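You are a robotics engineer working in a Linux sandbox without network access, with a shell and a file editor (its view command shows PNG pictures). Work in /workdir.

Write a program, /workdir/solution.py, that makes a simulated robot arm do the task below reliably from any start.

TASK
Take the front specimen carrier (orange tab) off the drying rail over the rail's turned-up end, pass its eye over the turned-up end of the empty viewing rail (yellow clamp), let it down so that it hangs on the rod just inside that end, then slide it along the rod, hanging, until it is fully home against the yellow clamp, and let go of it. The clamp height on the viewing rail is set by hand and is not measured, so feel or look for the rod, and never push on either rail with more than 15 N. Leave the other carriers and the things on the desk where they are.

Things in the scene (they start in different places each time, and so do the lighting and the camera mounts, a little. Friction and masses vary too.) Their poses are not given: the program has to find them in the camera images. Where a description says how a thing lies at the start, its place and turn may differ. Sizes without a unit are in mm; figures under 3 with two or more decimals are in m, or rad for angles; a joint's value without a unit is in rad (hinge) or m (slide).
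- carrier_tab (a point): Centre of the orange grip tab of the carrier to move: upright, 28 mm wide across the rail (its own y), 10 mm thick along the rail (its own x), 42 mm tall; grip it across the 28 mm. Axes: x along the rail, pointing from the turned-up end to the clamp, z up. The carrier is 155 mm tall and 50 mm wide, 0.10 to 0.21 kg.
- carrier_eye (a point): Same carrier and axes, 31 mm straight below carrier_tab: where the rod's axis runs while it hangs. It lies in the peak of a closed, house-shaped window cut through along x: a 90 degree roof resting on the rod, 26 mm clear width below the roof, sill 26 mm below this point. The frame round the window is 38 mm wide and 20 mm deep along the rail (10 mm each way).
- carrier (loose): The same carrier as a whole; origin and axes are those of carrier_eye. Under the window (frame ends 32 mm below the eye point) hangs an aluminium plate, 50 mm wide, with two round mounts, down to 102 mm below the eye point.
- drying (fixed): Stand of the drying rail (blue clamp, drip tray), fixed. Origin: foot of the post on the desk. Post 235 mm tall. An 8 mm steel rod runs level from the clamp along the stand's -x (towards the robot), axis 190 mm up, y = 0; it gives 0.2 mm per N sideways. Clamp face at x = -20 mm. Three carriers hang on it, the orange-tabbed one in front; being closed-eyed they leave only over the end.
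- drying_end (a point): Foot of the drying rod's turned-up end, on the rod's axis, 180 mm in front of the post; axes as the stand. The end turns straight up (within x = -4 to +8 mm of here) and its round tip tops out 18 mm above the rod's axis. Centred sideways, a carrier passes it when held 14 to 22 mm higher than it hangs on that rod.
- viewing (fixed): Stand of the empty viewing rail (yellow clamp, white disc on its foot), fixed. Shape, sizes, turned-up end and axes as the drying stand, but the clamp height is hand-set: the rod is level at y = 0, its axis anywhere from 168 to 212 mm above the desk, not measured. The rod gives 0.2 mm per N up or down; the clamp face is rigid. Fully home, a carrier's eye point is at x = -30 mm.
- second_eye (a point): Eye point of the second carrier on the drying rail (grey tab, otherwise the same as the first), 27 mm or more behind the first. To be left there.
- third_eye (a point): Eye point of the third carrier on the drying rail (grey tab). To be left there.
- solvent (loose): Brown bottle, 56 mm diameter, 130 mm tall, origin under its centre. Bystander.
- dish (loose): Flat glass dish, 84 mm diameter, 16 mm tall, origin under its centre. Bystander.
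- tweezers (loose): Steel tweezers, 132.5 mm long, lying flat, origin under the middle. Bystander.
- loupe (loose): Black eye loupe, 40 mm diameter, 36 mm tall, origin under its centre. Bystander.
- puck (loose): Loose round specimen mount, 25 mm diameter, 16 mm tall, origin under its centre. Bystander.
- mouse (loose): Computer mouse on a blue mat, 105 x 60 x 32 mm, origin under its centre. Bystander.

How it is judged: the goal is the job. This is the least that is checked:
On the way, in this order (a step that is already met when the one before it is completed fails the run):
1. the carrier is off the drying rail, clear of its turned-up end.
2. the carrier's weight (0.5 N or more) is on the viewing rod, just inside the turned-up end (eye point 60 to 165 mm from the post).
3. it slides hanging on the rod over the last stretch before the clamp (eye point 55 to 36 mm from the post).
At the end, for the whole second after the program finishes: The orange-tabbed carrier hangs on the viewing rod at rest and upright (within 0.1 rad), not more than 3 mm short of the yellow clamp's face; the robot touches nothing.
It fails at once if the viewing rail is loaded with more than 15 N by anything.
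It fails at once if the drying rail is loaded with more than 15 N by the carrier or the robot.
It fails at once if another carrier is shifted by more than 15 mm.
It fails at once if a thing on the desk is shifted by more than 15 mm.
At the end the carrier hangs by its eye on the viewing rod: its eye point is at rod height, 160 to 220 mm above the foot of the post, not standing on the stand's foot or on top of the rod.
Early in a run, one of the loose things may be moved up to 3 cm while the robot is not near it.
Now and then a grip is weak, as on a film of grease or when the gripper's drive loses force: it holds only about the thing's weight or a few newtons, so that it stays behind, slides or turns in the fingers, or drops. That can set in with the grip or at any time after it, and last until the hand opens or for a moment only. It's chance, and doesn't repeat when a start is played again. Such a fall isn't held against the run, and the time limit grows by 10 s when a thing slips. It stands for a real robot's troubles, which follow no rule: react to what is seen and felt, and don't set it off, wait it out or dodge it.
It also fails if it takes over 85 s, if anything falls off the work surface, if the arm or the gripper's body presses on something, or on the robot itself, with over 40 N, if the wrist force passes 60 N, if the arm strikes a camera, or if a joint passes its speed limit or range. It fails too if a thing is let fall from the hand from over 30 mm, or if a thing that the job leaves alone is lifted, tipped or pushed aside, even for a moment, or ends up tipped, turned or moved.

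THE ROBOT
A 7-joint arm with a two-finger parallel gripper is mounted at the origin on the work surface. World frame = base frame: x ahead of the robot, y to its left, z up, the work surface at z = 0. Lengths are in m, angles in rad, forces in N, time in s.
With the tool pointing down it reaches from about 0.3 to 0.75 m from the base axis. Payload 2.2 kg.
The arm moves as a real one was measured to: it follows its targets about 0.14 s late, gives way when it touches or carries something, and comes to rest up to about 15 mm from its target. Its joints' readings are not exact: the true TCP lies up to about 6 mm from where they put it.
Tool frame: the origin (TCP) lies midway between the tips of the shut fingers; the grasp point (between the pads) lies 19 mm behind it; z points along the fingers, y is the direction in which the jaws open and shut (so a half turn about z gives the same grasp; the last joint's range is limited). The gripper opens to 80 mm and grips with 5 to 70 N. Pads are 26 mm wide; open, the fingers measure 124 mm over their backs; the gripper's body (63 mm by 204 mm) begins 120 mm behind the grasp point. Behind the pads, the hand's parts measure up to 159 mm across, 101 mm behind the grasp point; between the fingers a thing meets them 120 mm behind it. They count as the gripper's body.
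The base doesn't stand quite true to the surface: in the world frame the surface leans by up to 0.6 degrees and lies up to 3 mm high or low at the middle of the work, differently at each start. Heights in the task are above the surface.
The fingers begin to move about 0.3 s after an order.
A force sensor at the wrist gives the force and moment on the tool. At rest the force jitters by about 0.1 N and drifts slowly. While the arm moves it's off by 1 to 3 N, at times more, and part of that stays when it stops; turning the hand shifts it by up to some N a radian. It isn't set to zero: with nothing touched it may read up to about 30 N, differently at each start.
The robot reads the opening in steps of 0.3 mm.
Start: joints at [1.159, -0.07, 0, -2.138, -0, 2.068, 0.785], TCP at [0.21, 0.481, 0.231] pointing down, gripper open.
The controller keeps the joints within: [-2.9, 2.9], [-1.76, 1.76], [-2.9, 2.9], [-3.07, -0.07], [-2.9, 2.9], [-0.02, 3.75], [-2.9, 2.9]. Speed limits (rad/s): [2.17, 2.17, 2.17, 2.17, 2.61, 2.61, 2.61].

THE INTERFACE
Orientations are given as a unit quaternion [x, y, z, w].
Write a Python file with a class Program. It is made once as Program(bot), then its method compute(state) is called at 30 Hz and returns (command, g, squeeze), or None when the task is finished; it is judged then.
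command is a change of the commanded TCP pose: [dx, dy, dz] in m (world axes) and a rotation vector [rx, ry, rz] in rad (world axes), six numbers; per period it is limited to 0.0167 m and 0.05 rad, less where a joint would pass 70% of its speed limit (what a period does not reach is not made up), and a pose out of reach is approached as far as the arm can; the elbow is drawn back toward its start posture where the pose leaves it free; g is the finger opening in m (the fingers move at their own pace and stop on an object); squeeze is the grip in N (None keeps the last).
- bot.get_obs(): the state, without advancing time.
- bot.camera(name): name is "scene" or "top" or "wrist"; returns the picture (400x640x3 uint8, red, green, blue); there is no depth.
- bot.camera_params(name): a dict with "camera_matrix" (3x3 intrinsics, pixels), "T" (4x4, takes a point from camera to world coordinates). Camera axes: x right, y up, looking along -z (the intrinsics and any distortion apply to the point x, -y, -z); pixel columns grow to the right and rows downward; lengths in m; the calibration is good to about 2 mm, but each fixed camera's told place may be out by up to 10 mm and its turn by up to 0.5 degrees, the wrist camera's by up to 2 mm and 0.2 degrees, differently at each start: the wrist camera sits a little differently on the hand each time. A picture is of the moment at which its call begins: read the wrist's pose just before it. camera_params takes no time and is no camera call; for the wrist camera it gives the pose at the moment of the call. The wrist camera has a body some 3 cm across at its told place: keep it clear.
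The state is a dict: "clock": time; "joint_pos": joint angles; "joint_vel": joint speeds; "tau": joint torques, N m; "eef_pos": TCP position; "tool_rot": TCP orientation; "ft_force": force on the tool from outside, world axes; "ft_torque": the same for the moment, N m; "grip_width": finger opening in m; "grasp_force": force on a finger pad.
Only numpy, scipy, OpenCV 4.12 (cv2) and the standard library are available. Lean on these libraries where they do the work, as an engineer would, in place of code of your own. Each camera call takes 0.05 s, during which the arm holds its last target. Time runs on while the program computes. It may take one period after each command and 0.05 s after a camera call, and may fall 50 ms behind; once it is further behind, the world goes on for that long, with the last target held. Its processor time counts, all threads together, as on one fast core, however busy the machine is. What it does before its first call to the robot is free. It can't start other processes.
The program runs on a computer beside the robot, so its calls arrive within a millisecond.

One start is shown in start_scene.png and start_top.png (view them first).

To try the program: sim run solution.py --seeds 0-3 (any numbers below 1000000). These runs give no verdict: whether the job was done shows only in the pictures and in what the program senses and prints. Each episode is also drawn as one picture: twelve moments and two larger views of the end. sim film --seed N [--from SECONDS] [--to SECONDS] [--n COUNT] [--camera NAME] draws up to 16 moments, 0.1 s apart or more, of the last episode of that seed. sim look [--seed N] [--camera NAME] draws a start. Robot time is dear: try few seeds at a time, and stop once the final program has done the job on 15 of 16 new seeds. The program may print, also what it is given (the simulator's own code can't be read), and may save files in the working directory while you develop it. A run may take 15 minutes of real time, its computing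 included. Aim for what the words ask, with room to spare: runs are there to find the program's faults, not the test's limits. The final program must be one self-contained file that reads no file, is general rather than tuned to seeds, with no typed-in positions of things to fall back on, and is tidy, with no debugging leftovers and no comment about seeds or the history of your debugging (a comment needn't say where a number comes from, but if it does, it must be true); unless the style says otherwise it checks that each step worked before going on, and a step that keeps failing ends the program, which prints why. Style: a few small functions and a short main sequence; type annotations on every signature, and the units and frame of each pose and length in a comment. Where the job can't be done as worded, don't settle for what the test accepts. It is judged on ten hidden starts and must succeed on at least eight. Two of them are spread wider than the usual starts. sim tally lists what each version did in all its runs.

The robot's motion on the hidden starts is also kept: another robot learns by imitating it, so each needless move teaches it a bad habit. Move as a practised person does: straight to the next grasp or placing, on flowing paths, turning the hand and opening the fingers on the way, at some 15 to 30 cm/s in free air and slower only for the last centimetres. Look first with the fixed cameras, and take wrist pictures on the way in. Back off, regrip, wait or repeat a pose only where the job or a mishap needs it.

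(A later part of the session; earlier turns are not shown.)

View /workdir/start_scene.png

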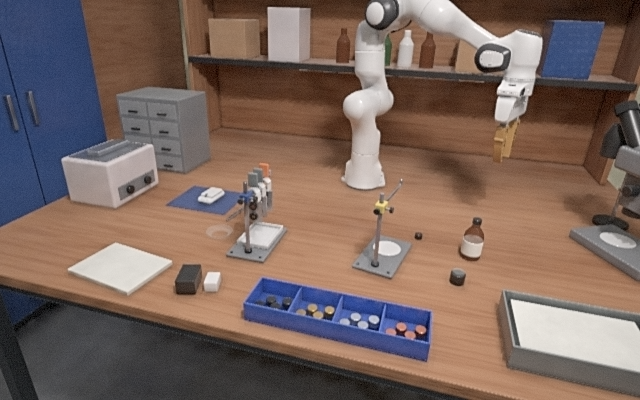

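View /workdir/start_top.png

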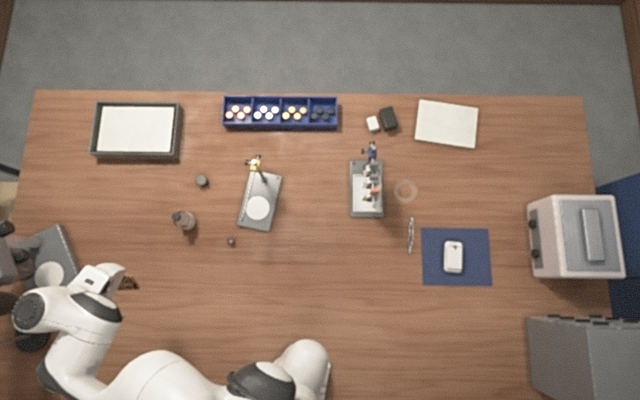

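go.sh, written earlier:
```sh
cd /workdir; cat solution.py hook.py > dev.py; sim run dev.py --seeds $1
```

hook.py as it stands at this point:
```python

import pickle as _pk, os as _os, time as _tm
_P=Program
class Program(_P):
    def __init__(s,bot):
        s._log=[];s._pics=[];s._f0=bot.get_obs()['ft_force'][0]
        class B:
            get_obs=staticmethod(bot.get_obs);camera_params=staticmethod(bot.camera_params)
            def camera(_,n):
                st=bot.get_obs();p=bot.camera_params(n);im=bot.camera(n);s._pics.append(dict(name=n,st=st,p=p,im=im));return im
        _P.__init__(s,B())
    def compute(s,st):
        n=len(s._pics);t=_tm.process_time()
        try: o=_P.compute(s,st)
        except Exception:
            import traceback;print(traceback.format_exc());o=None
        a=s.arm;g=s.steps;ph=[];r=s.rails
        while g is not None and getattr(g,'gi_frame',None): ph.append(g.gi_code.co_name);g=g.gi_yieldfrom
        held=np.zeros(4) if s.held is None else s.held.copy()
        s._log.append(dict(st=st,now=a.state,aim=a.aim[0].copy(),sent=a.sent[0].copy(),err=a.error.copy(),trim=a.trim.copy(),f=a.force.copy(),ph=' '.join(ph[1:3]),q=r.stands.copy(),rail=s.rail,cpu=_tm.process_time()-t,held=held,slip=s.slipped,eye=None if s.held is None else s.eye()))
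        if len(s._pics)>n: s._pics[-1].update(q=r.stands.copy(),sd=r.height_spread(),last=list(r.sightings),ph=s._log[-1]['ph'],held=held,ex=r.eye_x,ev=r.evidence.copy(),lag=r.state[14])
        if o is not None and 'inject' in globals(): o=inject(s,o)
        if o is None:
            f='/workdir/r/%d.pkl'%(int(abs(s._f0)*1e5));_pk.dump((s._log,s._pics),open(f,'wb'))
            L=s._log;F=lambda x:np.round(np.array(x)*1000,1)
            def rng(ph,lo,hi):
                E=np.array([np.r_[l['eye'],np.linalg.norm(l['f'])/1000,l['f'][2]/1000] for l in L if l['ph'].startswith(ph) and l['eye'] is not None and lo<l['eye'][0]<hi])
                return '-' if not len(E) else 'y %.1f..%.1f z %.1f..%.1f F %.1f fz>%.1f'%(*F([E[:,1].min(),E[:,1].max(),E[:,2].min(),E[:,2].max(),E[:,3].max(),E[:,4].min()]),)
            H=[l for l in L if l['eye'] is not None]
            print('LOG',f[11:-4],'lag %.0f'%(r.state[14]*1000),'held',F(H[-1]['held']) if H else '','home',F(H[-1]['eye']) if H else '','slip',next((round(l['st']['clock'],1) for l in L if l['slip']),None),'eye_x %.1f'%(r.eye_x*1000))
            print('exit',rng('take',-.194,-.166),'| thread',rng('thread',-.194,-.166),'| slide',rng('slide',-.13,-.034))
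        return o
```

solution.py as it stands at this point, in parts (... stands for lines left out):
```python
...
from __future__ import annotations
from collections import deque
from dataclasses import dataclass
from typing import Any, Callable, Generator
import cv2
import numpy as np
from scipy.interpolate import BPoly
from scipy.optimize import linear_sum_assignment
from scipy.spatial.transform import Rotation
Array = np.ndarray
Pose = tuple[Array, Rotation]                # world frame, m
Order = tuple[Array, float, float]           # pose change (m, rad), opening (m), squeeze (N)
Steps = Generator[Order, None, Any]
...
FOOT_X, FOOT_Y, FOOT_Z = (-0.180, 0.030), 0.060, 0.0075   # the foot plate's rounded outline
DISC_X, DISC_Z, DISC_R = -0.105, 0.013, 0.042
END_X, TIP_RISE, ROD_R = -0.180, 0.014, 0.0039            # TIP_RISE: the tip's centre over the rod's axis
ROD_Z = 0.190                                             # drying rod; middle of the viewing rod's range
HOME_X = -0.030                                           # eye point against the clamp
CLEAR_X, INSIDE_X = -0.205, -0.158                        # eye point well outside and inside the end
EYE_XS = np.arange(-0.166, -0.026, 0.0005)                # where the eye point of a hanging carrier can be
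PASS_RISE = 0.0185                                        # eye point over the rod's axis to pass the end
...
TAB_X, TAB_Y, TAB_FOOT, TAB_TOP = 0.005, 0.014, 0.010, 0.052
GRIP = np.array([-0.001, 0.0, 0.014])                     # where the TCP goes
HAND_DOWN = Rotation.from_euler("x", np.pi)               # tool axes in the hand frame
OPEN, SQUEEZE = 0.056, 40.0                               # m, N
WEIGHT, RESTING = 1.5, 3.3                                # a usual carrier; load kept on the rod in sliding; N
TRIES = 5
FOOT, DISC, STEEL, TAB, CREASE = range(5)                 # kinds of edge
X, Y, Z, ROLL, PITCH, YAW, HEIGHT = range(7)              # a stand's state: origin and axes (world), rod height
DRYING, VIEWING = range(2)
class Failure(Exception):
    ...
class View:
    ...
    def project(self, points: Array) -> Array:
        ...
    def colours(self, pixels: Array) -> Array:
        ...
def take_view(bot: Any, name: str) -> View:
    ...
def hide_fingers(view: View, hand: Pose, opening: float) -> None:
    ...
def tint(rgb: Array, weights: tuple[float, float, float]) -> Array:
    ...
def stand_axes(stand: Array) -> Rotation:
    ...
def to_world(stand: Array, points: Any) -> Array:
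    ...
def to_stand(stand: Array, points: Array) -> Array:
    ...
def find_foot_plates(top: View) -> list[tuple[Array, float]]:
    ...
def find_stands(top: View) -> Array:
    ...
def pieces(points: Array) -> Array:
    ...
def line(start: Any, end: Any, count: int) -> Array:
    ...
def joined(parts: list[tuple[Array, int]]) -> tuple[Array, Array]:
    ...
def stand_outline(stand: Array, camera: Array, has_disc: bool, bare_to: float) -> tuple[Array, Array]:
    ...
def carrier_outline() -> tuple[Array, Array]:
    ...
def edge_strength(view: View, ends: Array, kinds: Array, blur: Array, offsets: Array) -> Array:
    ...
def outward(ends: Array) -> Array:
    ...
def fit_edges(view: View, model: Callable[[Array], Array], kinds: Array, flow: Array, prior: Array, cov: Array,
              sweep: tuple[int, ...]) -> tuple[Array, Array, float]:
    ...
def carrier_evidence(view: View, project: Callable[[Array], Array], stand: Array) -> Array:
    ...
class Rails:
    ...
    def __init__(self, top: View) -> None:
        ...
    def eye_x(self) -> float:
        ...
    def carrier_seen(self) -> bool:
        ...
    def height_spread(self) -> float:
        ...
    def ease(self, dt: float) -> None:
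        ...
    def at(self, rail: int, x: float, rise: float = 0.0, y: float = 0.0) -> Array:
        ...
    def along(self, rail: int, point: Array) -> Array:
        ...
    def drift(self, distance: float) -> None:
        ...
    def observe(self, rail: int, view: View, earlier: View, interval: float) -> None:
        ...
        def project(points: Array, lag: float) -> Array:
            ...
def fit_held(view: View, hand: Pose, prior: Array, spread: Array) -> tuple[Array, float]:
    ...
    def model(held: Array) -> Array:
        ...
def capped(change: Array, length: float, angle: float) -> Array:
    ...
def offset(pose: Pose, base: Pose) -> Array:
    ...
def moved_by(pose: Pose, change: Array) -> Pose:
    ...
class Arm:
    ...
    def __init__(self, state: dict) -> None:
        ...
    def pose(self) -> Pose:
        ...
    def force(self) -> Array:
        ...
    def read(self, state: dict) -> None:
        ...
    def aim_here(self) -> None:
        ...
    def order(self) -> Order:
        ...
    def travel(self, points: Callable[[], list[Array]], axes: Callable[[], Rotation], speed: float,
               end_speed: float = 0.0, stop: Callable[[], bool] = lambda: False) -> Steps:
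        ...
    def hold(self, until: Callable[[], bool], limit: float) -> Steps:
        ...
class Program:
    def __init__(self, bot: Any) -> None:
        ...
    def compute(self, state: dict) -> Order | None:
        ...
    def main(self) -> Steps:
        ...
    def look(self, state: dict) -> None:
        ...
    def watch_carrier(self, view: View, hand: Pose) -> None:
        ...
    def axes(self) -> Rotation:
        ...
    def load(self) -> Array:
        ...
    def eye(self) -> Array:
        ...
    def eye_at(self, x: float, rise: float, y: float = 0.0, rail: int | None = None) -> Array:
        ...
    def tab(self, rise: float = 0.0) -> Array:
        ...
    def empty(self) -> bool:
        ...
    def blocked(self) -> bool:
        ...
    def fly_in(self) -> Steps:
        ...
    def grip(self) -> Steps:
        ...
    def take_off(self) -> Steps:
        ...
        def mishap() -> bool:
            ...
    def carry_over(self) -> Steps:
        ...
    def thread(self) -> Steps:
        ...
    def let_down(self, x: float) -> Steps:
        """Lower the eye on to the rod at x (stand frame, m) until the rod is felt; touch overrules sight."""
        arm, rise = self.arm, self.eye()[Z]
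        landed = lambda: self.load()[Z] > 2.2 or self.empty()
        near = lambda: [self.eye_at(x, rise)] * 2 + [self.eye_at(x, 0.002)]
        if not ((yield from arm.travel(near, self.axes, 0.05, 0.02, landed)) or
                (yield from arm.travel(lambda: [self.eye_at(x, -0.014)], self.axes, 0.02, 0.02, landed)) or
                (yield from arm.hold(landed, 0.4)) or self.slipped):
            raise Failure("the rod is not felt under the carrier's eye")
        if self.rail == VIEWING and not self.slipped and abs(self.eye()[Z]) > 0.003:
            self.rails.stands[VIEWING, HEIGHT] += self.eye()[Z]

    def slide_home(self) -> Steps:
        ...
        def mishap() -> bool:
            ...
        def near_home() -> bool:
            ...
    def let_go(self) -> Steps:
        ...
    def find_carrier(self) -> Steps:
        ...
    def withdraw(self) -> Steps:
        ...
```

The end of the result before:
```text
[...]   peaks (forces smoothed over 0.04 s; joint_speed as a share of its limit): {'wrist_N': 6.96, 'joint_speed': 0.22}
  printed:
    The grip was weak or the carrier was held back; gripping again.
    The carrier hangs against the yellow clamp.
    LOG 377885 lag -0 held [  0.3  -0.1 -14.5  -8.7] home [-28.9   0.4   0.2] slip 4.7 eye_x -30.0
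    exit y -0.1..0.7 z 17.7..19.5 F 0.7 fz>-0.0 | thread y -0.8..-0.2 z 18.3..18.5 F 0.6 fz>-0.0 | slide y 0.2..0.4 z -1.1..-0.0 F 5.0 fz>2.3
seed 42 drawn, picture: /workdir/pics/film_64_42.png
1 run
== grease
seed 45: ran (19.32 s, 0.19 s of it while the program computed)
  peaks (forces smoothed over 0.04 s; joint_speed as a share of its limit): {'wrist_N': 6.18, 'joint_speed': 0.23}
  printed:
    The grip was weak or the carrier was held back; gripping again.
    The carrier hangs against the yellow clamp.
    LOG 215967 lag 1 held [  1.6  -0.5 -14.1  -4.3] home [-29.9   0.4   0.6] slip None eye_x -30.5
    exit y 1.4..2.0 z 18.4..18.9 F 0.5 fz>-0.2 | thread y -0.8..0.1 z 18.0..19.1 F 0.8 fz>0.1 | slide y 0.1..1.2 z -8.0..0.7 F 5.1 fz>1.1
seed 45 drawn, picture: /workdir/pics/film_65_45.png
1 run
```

```bash
cd /workdir; sed -i 's/_pk.dump((s._log,s._pics),/_pk.dump((s._log,s._pics[:70]),/' hook.py; rm -f r/193730.pkl; m=low; (cat solution.py hook.py; echo "MODE='$m'"; cat inj.py) > dev_$m.py; sim run dev_$m.py --seeds 41;  python3 show.py 193730 lp 7 13 3 | cut -c1-200
```

```text
seed 41: ran (13.38 s, 0.12 s of it while the program computed)
  peaks (forces smoothed over 0.04 s; joint_speed as a share of its limit): {'wrist_N': 6.23, 'joint_speed': 0.22}
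  printed:
    The carrier hangs against the yellow clamp.
    LOG 193730 lag 2 held [  0.4  -0.8 -14.6  -0.1] home [-29.1   1.    3.1] slip None eye_x -31.5
    exit y 1.1..2.6 z 18.4..19.3 F 0.7 fz>-0.3 | thread y -0.4..0.0 z 19.1..22.0 F 2.3 fz>-0.1 | slide y 0.5..0.9 z 0.8..2.7 F 5.6 fz>2.0
seed 41 drawn, picture: /workdir/pics/film_66_41.png
1 run
7.00 [10, 24] tip[ 472.2  232.9  191.3] | tip[ 461.4  -87.9  204.8] | sd 0.7 lag 2 ex -135.0 ev 5.2 [   0.4   -0.8  -14.6   -0.1] thread travel
7.25 [10, 24] tip[ 472.2  232.9  191.3] | tip[ 461.4  -88.0  197.3] | sd 0.7 lag 2 ex -135.0 ev 5.2 [   0.4   -0.8  -14.6   -0.1] thread travel
7.50 [10, 24] tip[ 472.2  232.9  191.3] | tip[ 461.4  -88.0  197.3] | sd 0.7 lag 2 ex -135.0 ev 5.2 [   0.4   -0.8  -14.6   -0.1] thread travel
7.75 [10, 24] tip[ 472.2  232.9  191.3] | tip[ 461.4  -88.0  197.3] | sd 0.7 lag 2 ex -135.0 ev 5.2 [   0.4   -0.8  -14.6   -0.1] thread travel
8.00 [10, 24] tip[ 472.2  232.9  191.3] | tip[ 461.4  -88.0  197.3] | sd 0.7 lag 2 ex -135.0 ev 5.2 [   0.4   -0.8  -14.6   -0.1] thread travel
8.25 [10, 24] tip[ 472.2  232.9  191.3] | tip[ 461.4  -88.0  197.3] | sd 0.7 lag 2 ex -135.0 ev 5.2 [   0.4   -0.8  -14.6   -0.1] let_down travel
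8.50 [10, 24] tip[ 472.2  232.9  191.3] | tip[ 461.4  -88.0  197.3] | sd 0.7 lag 2 ex -135.0 ev 5.2 [   0.4   -0.8  -14.6   -0.1] let_down travel
8.75 [10, 24] tip[ 472.2  232.9  191.3] | tip[ 461.4  -88.0  203.8] | sd 0.7 lag 2 ex -135.0 ev 5.2 [   0.4   -0.8  -14.6   -0.1] slide_home travel
9.00 [10, 24] tip[ 472.2  232.9  191.3] | tip[ 461.4  -88.0  203.8] | sd 0.7 lag 2 ex -135.0 ev 5.2 [   0.4   -0.8  -14.6   -0.1] slide_home travel
9.25 [10, 24] tip[ 472.2  232.9  191.3] | tip[ 461.4  -88.0  203.8] | sd 0.7 lag 2 ex -135.0 ev 5.2 [   0.4   -0.8  -14.6   -0.1] slide_home travel
9.50 [10, 24] tip[ 472.2  232.9  191.3] | tip[ 461.4  -88.0  203.8] | sd 0.7 lag 2 ex -135.0 ev 5.2 [   0.4   -0.8  -14.6   -0.1] slide_home travel
9.75 [10, 24] tip[ 472.2  232.9  191.3] | tip[ 461.4  -88.0  203.8] | sd 0.7 lag 2 ex -135.0 ev 5.2 [   0.4   -0.8  -14.6   -0.1] slide_home travel
10.00 [10, 24] tip[ 472.2  232.9  191.3] | tip[ 461.4  -88.0  203.8] | sd 0.7 lag 2 ex -135.0 ev 5.2 [   0.4   -0.8  -14.6   -0.1] slide_home travel
10.25 [10, 24] tip[ 472.2  232.9  191.3] | tip[ 461.4  -88.0  203.8] | sd 0.7 lag 2 ex -135.0 ev 5.2 [   0.4   -0.8  -14.6   -0.1] slide_home travel
10.50 [10, 24] tip[ 472.2  232.9  191.3] | tip[ 461.4  -88.0  203.8] | sd 0.7 lag 2 ex -135.0 ev 5.2 [   0.4   -0.8  -14.6   -0.1] slide_home travel
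10.75 [10, 24] tip[ 472.2  232.9  191.3] | tip[ 461.4  -88.0  203.8] | sd 0.7 lag 2 ex -135.0 ev 5.2 [   0.0    0.0    0.0    0.0] let_go hold
11.00 [10, 24] tip[ 472.2  232.9  191.3] | tip[ 461.4  -88.0  203.8] | sd 0.7 lag 2 ex -135.0 ev 5.2 [   0.0    0.0    0.0    0.0] let_go hold
11.25 [10, 25] tip[ 472.5  233.5  191.6] | tip[ 461.8  -87.1  204.2] | sd 0.7 lag 2 ex -32.0 ev 1.8 [   0.0    0.0    0.0    0.0] withdraw travel
11.50 [10, 26] tip[ 472.6  233.9  191.6] | tip[ 462.0  -86.6  204.3] | sd 0.7 lag 2 ex -31.5 ev 3.2 [   0.0    0.0    0.0    0.0] withdraw travel
11.75 [10, 27] tip[ 472.4  233.9  191.8] | tip[ 461.8  -86.6  204.5] | sd 0.7 lag 2 ex -31.5 ev 4.0 [   0.0    0.0    0.0    0.0] withdraw travel
12.00 [10, 28] tip[ 472.2  233.9  191.9] | tip[ 461.5  -86.6  204.7] | sd 0.7 lag 2 ex -31.5 ev 4.6 [   0.0    0.0    0.0    0.0] withdraw hold
 7.12 [-216.8   -0.4   27.9] e [   4.7    0.8   -1.5] push [  24.2   -1.8   -2.7] F [   0.1   -0.3    0.3] 25.6 40 thread travel 
 7.22 [-208.5    0.5   25.2] e [   3.2   -0.2   -1.0] push [  17.5   -4.8   -0.1] F [  -0.0    0.0   -0.0] 25.6 40 thread travel 
 7.37 [-199.8    0.0   20.4] e [   1.0    0.0    1.9] push [  18.1   -2.5    8.0] F [   0.3    0.3   -0.3] 25.6 40 thread travel 
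 7.47 [-194.8   -0.5   20.5] e [   1.1    0.5    1.1] push [  17.7   -2.0    5.3] F [  -0.2    0.0   -0.7] 25.6 40 thread travel 
 7.62 [-187.0   -0.3   22.0] e [   0.4    0.4   -1.1] push [  17.9   -2.2    0.9] F [  -0.2    0.3    0.7] 25.6 40 thread travel 
 7.72 [-182.8    0.1   21.8] e [   1.5   -0.1   -1.4] push [  20.4   -3.2    0.2] F [  -0.6   -0.0    1.2] 25.6 40 thread travel 
 7.87 [-175.2   -0.3   20.5] e [   1.1    0.3   -0.7] push [  20.7   -1.9    1.7] F [  -0.7    0.1    1.3] 25.6 40 thread travel 
 7.97 [-170.8   -0.2   19.1] e [   2.0    0.2    0.3] push [  22.7   -2.2    3.3] F [  -1.7    0.3    1.6] 25.6 40 thread travel 
 8.12 [-160.9   -0.2   18.6] e [  -1.0    0.2    0.2] push [  15.0   -1.8    3.5] F [  -0.1    0.3    0.3] 25.6 40 let_down travel 
 8.22 [-156.6   -0.3   17.7] e [  -0.4    0.3    0.9] push [  17.5   -1.7    5.1] F [   0.1    0.1   -0.2] 25.6 40 let_down travel 
 8.37 [-149.8   -0.2   17.7] e [  -0.7    0.2   -0.4] push [  11.5   -1.5   -4.8] F [   0.0   -0.1   -0.2] 25.6 40 let_down travel 
 8.47 [-146.6   -0.3   15.0] e [  -1.1    0.3   -1.2] push [   7.3   -1.3   -7.0] F [  -0.1    0.2    0.2] 25.6 40 let_down travel 
 8.62 [-144.5   -0.3    7.8] e [  -1.8    0.3   -0.4] push [   3.1   -1.7   -4.8] F [   0.0    1.0    0.9] 25.6 40 let_down travel 
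 8.72 [-144.2    0.2   -0.0] e [  -1.8   -0.0    0.0] push [   7.1   -1.5   -2.8] F [  -1.1    0.8    4.3] 25.6 40 slide_home travel 
 8.87 [-143.8    0.3    0.3] e [   2.4    0.0   -0.0] push [  30.0   -1.3   -2.0] F [  -2.4    0.4    5.3] 25.6 40 slide_home travel 
 8.97 [-137.6    0.5    2.2] e [   4.8    0.0   -0.0] push [  34.4   -1.5   -3.7] F [  -2.2   -0.2    3.0] 25.6 40 slide_home travel 
 9.12 [-120.7    0.5    1.4] e [   1.6    0.0   -0.0] push [  29.5   -1.6   -3.6] F [  -1.0   -0.2    2.2] 25.6 40 slide_home travel 
 9.22 [-109.1    0.5    0.9] e [   0.5    0.0   -0.0] push [  27.2   -1.6   -2.8] F [  -2.0    0.3    4.8] 25.6 40 slide_home travel 
 9.37 [ -93.9    0.6    1.6] e [  -0.4   -0.0    0.0] push [  27.6   -1.6   -2.7] F [  -1.6    0.1    4.4] 25.6 40 slide_home travel 
 9.47 [ -84.7    0.7    2.1] e [   1.1    0.0   -0.0] push [  29.7   -1.6   -2.9] F [  -1.9    0.0    3.8] 25.6 40 slide_home travel 
 9.62 [ -68.9    0.8    2.0] e [  -0.4   -0.0    0.0] push [  27.1   -1.5   -2.7] F [  -1.1    0.4    3.7] 25.6 40 slide_home travel 
 9.72 [ -59.5    0.8    2.4] e [   0.9    0.0   -0.0] push [  27.8   -1.4   -2.7] F [  -1.4    0.6    4.2] 25.6 40 slide_home travel 
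 9.87 [ -44.8    0.9    2.3] e [  -1.0   -0.0    0.0] push [  17.6   -1.1   -2.3] F [  -1.1    0.5    4.0] 25.6 40 slide_home travel 
 9.97 [ -38.6    0.9    2.4] e [  -0.7   -0.0    0.0] push [  13.2   -0.9   -1.8] F [  -1.7    0.6    5.3] 25.6 40 slide_home travel 
10.12 [ -33.1    1.0    2.6] e [  -1.2   -0.0    0.0] push [   9.3   -0.6   -1.0] F [  -1.5    0.4    4.5] 25.6 40 slide_home travel 
10.22 [ -31.6    1.0    2.9] e [  -0.2   -0.0    0.0] push [  10.9   -0.4   -0.9] F [  -1.5    0.4    4.0] 25.6 40 slide_home travel 
10.37 [ -29.2    1.0    2.9] e [   0.3    0.0   -0.0] push [  12.3   -0.2   -0.8] F [  -1.7    0.4    3.4] 25.6 40 slide_home travel 
10.47 [ -29.1    1.0    3.0] e [   2.3    0.0   -0.0] push [  17.6   -0.0   -0.8] F [  -3.3    0.3    3.7] 25.6 40 slide_home travel 
10.62 [ -29.2    1.8   17.7] e [  -0.1   -0.0   -0.1] push [  -0.4   -0.2    7.7] F [  -5.2    0.1    4.0] 25.6 40 let_go hold 
10.72 [ -29.6    1.9   18.0] e [   0.2   -0.1   -0.3] push [   0.5   -0.3    7.1] F [  -3.0   -0.6    2.1] 25.6 40 let_go hold 
10.87 [ -29.6    1.9   18.0] e [   0.2   -0.1   -0.3] push [   0.7   -0.4    7.0] F [  -1.9   -0.8    1.7] 25.6 40 let_go hold 
10.97 [ -29.5    2.2   17.9] e [   0.2   -0.4   -0.3] push [   0.7   -1.6    6.9] F [  -1.4   -0.6    1.6] 30.4 0 let_go hold 
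11.12 [ -29.3    3.5   17.9] e [  -0.0   -1.7   -0.2] push [   0.3   -5.4    7.8] F [  -0.3   -0.2    1.1] 44.6 0 withdraw travel 
11.22 [ -29.3    2.9   17.9] e [   0.0   -1.2    0.5] push [   0.4   -4.1   15.6] F [   0.1    0.1    1.1] 53.7 0 withdraw travel 
11.37 [ -27.7    0.7   21.3] e [  -2.1    0.1    3.1] push [  -5.5   -2.1   36.7] F [   0.1   -0.4    0.5] 55.9 0 withdraw travel 
11.47 [ -28.0    1.2   31.2] e [  -1.8   -0.5    4.3] push [  -3.8   -4.0   40.3] F [   0.3   -0.4   -0.6] 55.9 0 withdraw travel 
11.62 [ -28.0    1.1   56.4] e [  -2.0   -0.7   -2.7] push [  -5.7   -4.4   22.2] F [   0.4    0.0    1.0] 55.9 0 withdraw travel 
11.72 [ -28.8    0.9   68.4] e [  -1.2   -0.6   -2.4] push [  -3.5   -4.5   19.5] F [   0.1    0.1    1.6] 55.9 0 withdraw travel 
11.87 [ -30.0    1.1   79.5] e [   0.2   -0.7   -1.2] push [  -1.8   -5.3   13.8] F [  -0.2    0.1    1.2] 55.9 0 withdraw travel 
11.97 [ -29.7    0.9   84.3] e [  -0.1   -0.6   -0.6] push [  -2.4   -5.1    8.2] F [  -0.3    0.2    1.1] 55.9 0 withdraw hold 
cpu max [0.023, 0.023, 0.023, 0.024, 0.027]
```

View /workdir/pics/film_63_41.png

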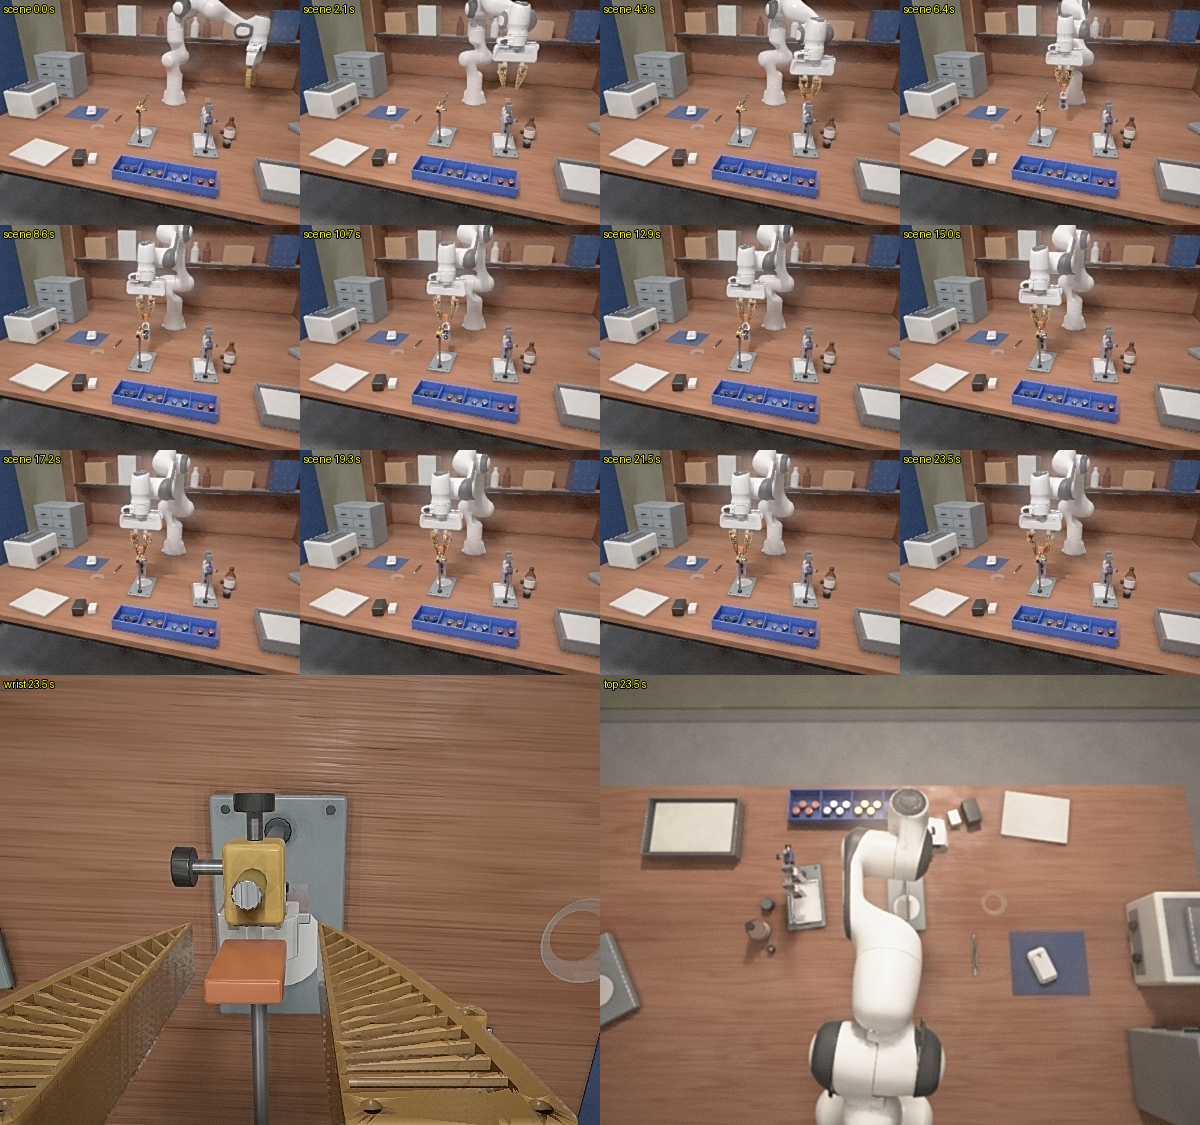

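```bash
cd /workdir; python3 - <<'E'
s=open('solution.py').read()
def R(a,b):
    global s
    assert s.count(a)==1,a
    s=s.replace(a,b)
R('''until the rod is felt; touch overrules sight."""
        arm, rise = self.arm, self.eye()[Z]
        landed = lambda: self.load()[Z] > 2.2 or self.empty()
''','''until the rod is felt; a firm touch overrules sight."""
        def as_seen() -> bool:
            return abs(self.eye()[Z]) < 0.003

        def landed() -> bool:
            return self.load()[Z] > (2.2 if as_seen() else 4.0) or self.empty()

        arm, rise = self.arm, self.eye()[Z]
''')
R('''if self.rail == VIEWING and not self.slipped and abs(self.eye()[Z]) > 0.003:''','''if self.rail == VIEWING and self.eye()[X] > INSIDE_X and not (self.slipped or as_seen()):''')
open('solution.py','w').write(s)
E
for p in low:41 low:46 high:47; do m=${p%:*}; (cat solution.py hook.py; echo "MODE='$m'"; cat inj.py) > dev_$m.py; echo == $m; sim run dev_$m.py --seeds ${p#*:}; done; sh go.sh 28
```

```text
== low
seed 41: ran (13.41 s, 0.11 s of it while the program computed)
  peaks (forces smoothed over 0.04 s; joint_speed as a share of its limit): {'wrist_N': 6.19, 'joint_speed': 0.22}
  printed:
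    The carrier hangs against the yellow clamp.
    LOG 193730 lag 2 held [  0.3  -0.7 -14.5 -12.9] home [-29.1   1.1   3.1] slip None eye_x -31.5
    exit y 1.1..2.5 z 18.3..19.3 F 0.9 fz>-0.4 | thread y -0.5..0.1 z 19.1..22.0 F 2.3 fz>-0.1 | slide y 0.6..1.0 z 1.1..2.8 F 5.5 fz>2.7
seed 41 drawn, picture: /workdir/pics/film_67_41.png
1 run
== low
seed 46: ran (13.77 s, 0.12 s of it while the program computed)
  peaks (forces smoothed over 0.04 s; joint_speed as a share of its limit): {'wrist_N': 5.65, 'joint_speed': 0.21}
  printed:
    The carrier hangs against the yellow clamp.
    LOG 192173 lag 0 held [  0.7   0.1 -14.8 -11.6] home [-29.5   1.4   2.9] slip None eye_x -31.0
    exit y 1.4..1.5 z 18.6..19.1 F 0.9 fz>0.5 | thread y -0.5..0.2 z 18.6..20.4 F 2.9 fz>0.3 | slide y 0.8..1.2 z 1.1..2.7 F 5.2 fz>1.2
seed 46 drawn, picture: /workdir/pics/film_68_46.png
1 run
== high
seed 47: ran (15.68 s, 0.17 s of it while the program computed)
  peaks (forces smoothed over 0.04 s; joint_speed as a share of its limit): {'wrist_N': 7.51, 'joint_speed': 0.26}
  printed:
    The carrier touched the viewing rod's end; trying again.
    The carrier touched the viewing rod's end; trying again.
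    The carrier touched the viewing rod's end; trying again.
    The carrier touched the viewing rod's end; trying again.
    The carrier touched the viewing rod's end; trying again.
    Stopped: the eye does not pass over the viewing rod's end
    LOG 373031 lag 8 held [  1.   -0.2 -15.    1.5] home [-207.    -0.4    6.5] slip None eye_x -146.0
    exit y 0.4..1.3 z 17.0..19.0 F 0.6 fz>-0.6 | thread y -2.6..2.8 z 6.1..29.6 F 6.8 fz>-0.7 | slide -
seed 47 drawn, picture: /workdir/pics/film_69_47.png
1 run
seed 28: ran (14.15 s, 0.1 s of it while the program computed)
  peaks (forces smoothed over 0.04 s; joint_speed as a share of its limit): {'wrist_N': 6.03, 'joint_speed': 0.36}
  printed:
    The carrier hangs against the yellow clamp.
    LOG 404776 lag 1 held [  0.8  -0.2 -14.2   3.3] home [-29.7   0.7   0.9] slip None eye_x -30.5
    exit y 0.7..1.9 z 18.6..19.0 F 0.7 fz>-0.6 | thread y -0.6..-0.2 z 18.1..19.2 F 0.7 fz>-0.4 | slide y 0.2..0.6 z -0.6..0.6 F 5.3 fz>1.9
seed 28 drawn, picture: /workdir/pics/film_70_28.png
1 run
```

```bash
cd /workdir; python3 show.py 373031 l 7 16 2 | cut -c1-150; python3 show.py 373031 i 7.5 13
```

View /workdir/a.png

```text
 7.08 [-239.8   82.1   21.9] e [   4.6   -1.1   -1.5] push [   9.7  -41.3    1.7] F [   0.8    0.2   -0.2] 25.6 40 carry_over travel 
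 7.15 [-240.2   69.3   21.5] e [   4.7   -0.8   -1.5] push [  10.7  -41.8    2.2] F [   0.6   -0.3   -0.3] 25.6 40 carry_over travel 
 7.22 [-239.6   57.4   21.3] e [   4.3   -2.0   -1.5] push [  10.9  -42.3    1.9] F [   0.4   -0.3   -0.4] 25.6 40 carry_over travel 
 7.33 [-237.9   35.3   19.9] e [   4.3   -1.5   -2.1] push [  14.7  -34.3    0.9] F [   0.2   -0.3   -0.5] 25.6 40 carry_over travel 
 7.40 [-236.7   24.4   19.4] e [   4.7   -0.4   -1.7] push [  19.6  -28.4    2.5] F [  -0.1   -0.9   -0.3] 25.6 40 carry_over travel 
 7.47 [-233.9   15.6   19.0] e [   4.6   -0.7   -1.2] push [  23.0  -22.6    3.1] F [   0.1   -0.7   -0.5] 25.6 40 carry_over travel 
 7.58 [-224.2    6.0   21.4] e [   2.3    1.0   -0.9] push [  20.4   -8.9    1.1] F [   0.2   -0.5   -0.7] 25.6 40 carry_over travel 
 7.65 [-218.5    2.5   20.9] e [   0.9    1.6   -0.6] push [  16.3   -5.3    1.9] F [   0.2   -0.7   -0.2] 25.6 40 thread travel 
 7.72 [-213.1    1.7   12.1] e [  -0.1    0.6    0.3] push [  13.4   -6.8    7.4] F [   0.7   -0.5    0.1] 25.6 40 thread travel 
 7.83 [-205.7    1.5   11.2] e [  -1.3   -0.6    2.1] push [   6.7   -7.6   14.7] F [   0.9   -0.1   -0.4] 25.6 40 thread travel 
 7.90 [-203.2    0.7   12.5] e [  -1.4   -0.1    2.1] push [   8.7   -5.2   12.0] F [  -0.3    0.0   -0.2] 25.6 40 thread travel 
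 7.97 [-201.5   -0.2   14.9] e [  -0.4    0.5    0.9] push [  11.7   -3.7    8.0] F [  -0.7   -0.2    0.0] 25.6 40 thread travel 
 8.08 [-197.0   -0.4   18.2] e [   0.1    0.5   -1.4] push [  12.7   -3.9    2.0] F [  -0.8   -0.4    0.5] 25.6 40 thread travel 
 8.15 [-194.3    0.1   18.7] e [   0.3    0.1   -1.6] push [  14.0   -5.1    2.3] F [  -0.7   -0.3    0.7] 25.6 40 thread travel 
 8.22 [-191.4    0.5   18.3] e [   1.0   -0.4   -1.0] push [  15.7   -6.1    3.7] F [  -1.5   -0.2    0.7] 25.6 40 thread travel 
 8.33 [-190.5   -0.0   16.6] e [   4.9    0.1    0.8] push [  28.3   -4.2    7.9] F [  -3.4   -0.1    0.6] 25.6 40 thread travel 
 8.40 [-190.1   -0.4   16.0] e [  -0.3    0.2    0.3] push [  -3.7    0.6    6.2] F [  -5.8    0.0    0.7] 25.6 40 thread travel 
 8.47 [-190.6   -0.2   15.0] e [  -0.5   -0.1    1.3] push [  -7.2   -0.3    8.5] F [  -4.7   -0.2    0.5] 25.6 40 thread travel 
 8.58 [-192.4   -0.9   14.3] e [  -1.8    0.7    1.7] push [ -13.8    2.4    8.8] F [  -1.3   -0.1    0.1] 25.6 40 thread travel 
 8.65 [-194.4   -1.9   14.2] e [  -2.5    1.8    1.4] push [ -16.6    5.5    8.3] F [  -0.2   -0.1    0.3] 25.6 40 thread travel 
 8.72 [-197.4   -2.5   13.9] e [  -2.9    2.3    1.4] push [ -17.3    6.7    8.8] F [  -0.0   -0.5    0.6] 25.6 40 thread travel 
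 8.83 [-204.7   -1.2   13.2] e [  -0.9    1.1    1.2] push [  -9.0    3.9    9.0] F [  -0.1   -0.5    0.4] 25.6 40 thread travel 
 8.90 [-208.2   -0.1   13.4] e [   0.7    0.0    0.6] push [  -0.3    1.5   11.2] F [  -0.6   -0.2    0.0] 25.6 40 thread travel 
 8.97 [-209.7    0.7   14.5] e [   1.7   -0.7    0.0] push [   4.0    0.2   12.4] F [  -1.3    0.0   -0.4] 25.6 40 thread travel 
 9.08 [-207.5    2.0   16.9] e [   1.1   -2.0    0.2] push [   4.4   -3.6   15.4] F [  -1.3    0.1   -0.1] 25.6 40 thread travel 
 9.15 [-205.8    3.2   17.7] e [   1.0   -3.2    1.4] push [   5.5   -7.3   16.5] F [   0.0    0.0    0.0] 25.6 40 thread travel 
 9.22 [-203.8    3.3   19.2] e [   1.0   -3.3    1.5] push [   7.3   -7.1   13.8] F [   0.2    0.0   -0.3] 25.6 40 thread travel 
 9.33 [-199.7    2.0   23.5] e [   1.3   -2.0   -1.4] push [  10.2   -5.4    4.6] F [   0.2   -0.1   -0.3] 25.6 40 thread travel 
 9.40 [-197.7    1.9   25.1] e [   2.2   -1.9   -2.8] push [  14.3   -6.8    1.5] F [   0.3   -0.1    0.1] 25.6 40 thread travel 
 9.47 [-195.5    2.2   25.6] e [   3.3   -2.2   -3.0] push [  17.2   -8.1    1.0] F [   0.1   -0.1    0.3] 25.6 40 thread travel 
 9.58 [-192.4    2.4   24.0] e [   4.5   -1.8   -1.1] push [  23.5   -8.7    4.9] F [  -1.1   -0.1    0.4] 25.6 40 thread travel 
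 9.65 [-191.7    1.6   22.2] e [   4.9   -0.9    0.1] push [  27.6   -6.6    7.5] F [  -3.6    0.1    0.0] 25.6 40 thread travel 
 9.72 [-190.9    0.6   21.0] e [  -0.2    0.4    0.6] push [  -3.4    1.4    8.6] F [  -6.2   -0.2   -0.0] 25.6 40 thread travel 
 9.83 [-191.8    0.3   19.4] e [  -0.8    0.6    2.2] push [  -9.6    1.1   11.4] F [  -4.6   -0.6    0.1] 25.6 40 thread travel 
 9.90 [-192.4    0.1   19.9] e [  -2.4    0.7    1.4] push [ -16.3    1.6    9.1] F [  -0.6   -0.4   -0.0] 25.6 40 thread travel 
 9.97 [-194.2   -0.3   20.3] e [  -3.7    1.0    0.7] push [ -19.1    2.7    8.5] F [   0.8   -0.3    0.0] 25.6 40 thread travel 
10.08 [-201.5   -0.8   20.1] e [  -1.8    1.2    0.5] push [ -13.4    3.5    9.0] F [   0.6   -0.4    0.0] 25.6 40 thread travel 
10.15 [-205.9   -0.5   20.3] e [   0.1    0.7    0.2] push [  -2.4    2.6    5.4] F [   0.0   -0.3   -0.0] 25.6 40 thread travel 
10.22 [-208.2   -0.0   20.6] e [   1.3    0.1   -1.0] push [   3.6    1.5    1.0] F [  -0.5   -0.3    0.1] 25.6 40 thread travel 
10.33 [-206.1    1.2   19.4] e [   1.0   -1.2   -2.3] push [   2.1   -1.8   -0.9] F [  -0.4   -0.4    0.1] 25.6 40 thread travel 
10.40 [-204.3    2.8   18.2] e [   0.6   -2.8   -2.2] push [   4.9   -6.6    0.6] F [   0.2    0.2   -0.0] 25.6 40 thread travel 
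10.47 [-203.1    3.8   17.3] e [   1.6   -3.8   -2.1] push [   9.7   -8.9    0.8] F [   0.4    0.5    0.1] 25.6 40 thread travel 
10.58 [-200.5    3.6   15.7] e [   3.4   -3.5   -1.0] push [  16.4   -9.5    3.5] F [   0.4    0.3    0.2] 25.6 40 thread travel 
10.65 [-198.5    3.4   14.8] e [   4.0   -3.0   -0.2] push [  19.2   -9.6    5.1] F [  -0.0    0.0    0.1] 25.6 40 thread travel 
10.72 [-195.1    2.8   14.7] e [   4.3   -2.5   -0.1] push [  20.6   -9.6    4.3] F [  -0.3    0.2   -0.0] 25.6 40 thread travel 
10.83 [-190.1    1.7   14.1] e [   4.8   -1.5    0.4] push [  24.8   -8.2    6.2] F [  -1.2    0.2    0.2] 25.6 40 thread travel 
10.90 [-189.3    0.1   12.7] e [   4.9   -0.0    1.1] push [  28.6   -4.5    8.8] F [  -3.4    0.2    0.2] 25.6 40 thread travel 
10.97 [-186.7   -0.8   11.6] e [  -1.3    0.1    0.5] push [  -6.6    0.1    7.5] F [  -5.3    0.0   -0.6] 25.6 40 thread travel 
11.08 [-188.5   -0.3    9.2] e [  -1.1   -0.3    2.9] push [ -10.4   -0.4   12.5] F [  -3.8   -0.2   -0.8] 25.6 40 thread travel 
11.15 [-189.4   -1.7    9.9] e [  -2.3    1.1    1.9] push [ -16.1    4.1    9.4] F [  -0.2   -0.0   -0.3] 25.6 40 thread travel 
11.22 [-191.6   -2.6   10.5] e [  -3.2    2.1    0.9] push [ -18.4    5.8    8.7] F [   1.0   -0.0    0.0] 25.6 40 thread travel 
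11.33 [-198.8   -1.6   10.4] e [  -1.4    1.3    0.7] push [ -14.1    3.8    9.2] F [   0.9   -0.1    0.0] 25.6 40 thread travel 
11.40 [-203.1   -0.7   10.6] e [  -0.2    0.4    0.3] push [ -10.6    2.0    8.5] F [   0.6    0.1   -0.0] 25.6 40 thread travel 
11.47 [-206.3   -0.0   11.1] e [   0.1   -0.1   -0.3] push [  -6.5    1.3    8.8] F [   0.3    0.5   -0.1] 25.6 40 thread travel 
11.58 [-209.3    0.5   12.2] e [   0.8   -0.6   -0.4] push [   0.6    0.1   13.6] F [  -0.0    0.4   -0.2] 25.6 40 thread travel 
11.65 [-209.1    0.8   13.2] e [   0.9   -0.8    0.4] push [   1.8   -0.5   17.5] F [   0.1   -0.2   -0.3] 25.6 40 thread travel 
11.72 [-208.0    1.4   14.4] e [   0.9   -1.4    1.8] push [   2.4   -2.8   21.3] F [   0.3   -0.3   -0.3] 25.6 40 thread travel 
11.83 [-204.6    1.8   19.0] e [  -0.2   -1.8    2.0] push [  -0.9   -3.9   20.1] F [   0.3   -0.0   -0.3] 25.6 40 thread travel 
11.90 [-203.0    1.5   22.4] e [  -0.4   -1.5    0.9] push [   2.1   -3.3   14.3] F [   0.1    0.1    0.1] 25.6 40 thread travel 
11.97 [-201.8    1.0   25.1] e [   0.3   -1.0   -0.2] push [   6.0   -2.6   10.5] F [  -0.1    0.0    0.3] 25.6 40 thread travel 
12.08 [-198.8    1.5   28.1] e [   2.0   -1.5   -2.0] push [  11.4   -5.3    4.8] F [  -0.4   -0.0    0.4] 25.6 40 thread travel 
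12.15 [-196.8    2.4   29.1] e [   2.9   -2.4   -2.8] push [  14.7   -8.4    2.4] F [  -0.4    0.2    0.4] 25.6 40 thread travel 
12.22 [-193.9    2.7   29.6] e [   3.2   -2.5   -2.9] push [  15.6   -8.5    1.6] F [  -0.5    0.5    0.4] 25.6 40 thread travel 
12.33 [-192.2    2.8   27.8] e [   4.6   -1.7   -0.8] push [  24.7   -8.7    6.4] F [  -2.5    0.4    1.0] 25.6 40 thread travel 
12.40 [-191.9    2.4   26.0] e [   0.0    0.0    0.0] push [  10.4   -3.5    7.4] F [  -5.5    0.2    1.3] 25.6 40 thread travel 
12.47 [-192.1    2.3   25.3] e [  -0.1    0.0    0.7] push [  -4.4   -0.8    8.9] F [  -6.6   -0.1    1.7] 25.6 40 thread travel 
12.58 [-193.0    1.5   25.1] e [  -1.6    0.6    0.8] push [ -12.8    0.7    8.5] F [  -3.7   -0.4    1.4] 25.6 40 thread travel 
12.65 [-193.7    0.8   25.4] e [  -3.3    0.9    0.4] push [ -18.9    1.4    8.0] F [  -0.1   -0.2    0.5] 25.6 40 thread travel 
12.72 [-196.2    0.3   25.1] e [  -4.0    1.0    0.5] push [ -19.6    1.6    8.6] F [   0.7    0.2    0.6] 25.6 40 thread travel 
12.83 [-204.3   -0.0   24.7] e [  -1.2    0.6    0.6] push [  -9.6    1.6    8.8] F [   0.5    0.4    0.4] 25.6 40 thread travel 
12.90 [-208.2   -0.1   25.0] e [   0.8    0.4   -0.1] push [  -1.2    1.6    3.1] F [  -0.1    0.3    0.4] 25.6 40 thread travel 
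12.97 [-209.6   -0.0   25.3] e [   1.5    0.2   -1.5] push [   1.4    1.5   -2.5] F [  -0.6   -0.1    0.7] 25.6 40 thread travel 
13.08 [-207.6    1.2   22.5] e [   0.4   -1.1   -2.2] push [   0.7   -2.2   -5.3] F [  -0.6   -0.3    0.8] 25.6 40 thread travel 
13.15 [-206.8    2.7   19.9] e [   0.8   -2.7   -2.1] push [   3.5   -6.8   -6.1] F [  -0.2   -0.0    0.4] 25.6 40 thread travel 
13.22 [-206.1    3.4   17.3] e [   1.7   -3.4   -2.5] push [   6.9   -8.2   -4.5] F [   0.0    0.0    0.0] 25.6 40 thread travel 
13.33 [-203.9    2.6   12.9] e [   2.7   -2.6   -1.2] push [  12.8   -7.2    1.7] F [  -0.3   -0.1    0.2] 25.6 40 thread travel 
13.40 [-202.4    2.6   10.5] e [   3.8   -2.6    0.6] push [  17.7   -8.9    6.7] F [  -0.4   -0.3    0.3] 25.6 40 thread travel 
13.47 [-199.8    2.9    9.4] e [   4.1   -2.6    1.2] push [  18.8   -9.8    7.2] F [  -0.6   -0.2   -0.1] 25.6 40 thread travel 
13.58 [-191.6    1.3   10.7] e [   1.8   -1.3   -0.1] push [  13.7   -6.9    3.4] F [  -0.4    0.1   -0.1] 25.6 40 thread travel 
13.65 [-187.7    0.1   10.9] e [   1.1   -0.1   -0.4] push [  14.8   -4.6    4.0] F [  -0.5   -0.8   -0.0] 25.6 40 thread travel 
13.72 [-187.2   -0.1    9.2] e [   4.1    0.1    1.4] push [  25.5   -5.2    9.8] F [  -2.8   -1.5    0.0] 25.6 40 thread travel 
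13.83 [-187.2    0.2    8.2] e [  -0.1   -0.4    0.3] push [  -6.1   -1.3    5.8] F [  -5.4   -0.9    0.7] 25.6 40 thread travel 
13.90 [-187.6   -0.1    8.1] e [  -1.2   -0.1    0.4] push [ -11.7    0.0    6.0] F [  -4.2   -0.5    0.8] 25.6 40 thread travel 
13.97 [-188.2   -1.0    7.6] e [  -3.3    0.9    0.8] push [ -18.4    2.8    7.0] F [  -1.0   -0.5    0.6] 25.6 40 thread travel 
14.08 [-192.7   -1.6    6.1] e [  -4.0    1.5    2.0] push [ -20.3    3.9    9.4] F [   0.6   -0.5    0.5] 25.6 40 thread travel 
14.15 [-196.8   -1.2    5.8] e [  -3.0    1.1    1.8] push [ -18.6    3.1    8.6] F [   0.4   -0.5    0.0] 25.6 40 thread travel 
14.22 [-200.9   -0.9    6.0] e [  -2.3    0.8    1.0] push [ -16.6    2.9    7.6] F [   0.0   -0.6   -0.0] 25.6 40 thread travel 
14.33 [-206.9   -0.4    6.5] e [  -2.0    0.7    0.5] push [ -10.8    2.5    7.0] F [   0.1   -0.5    0.4] 25.6 40  
cpu max [0.018, 0.018, 0.02, 0.021, 0.021]
```

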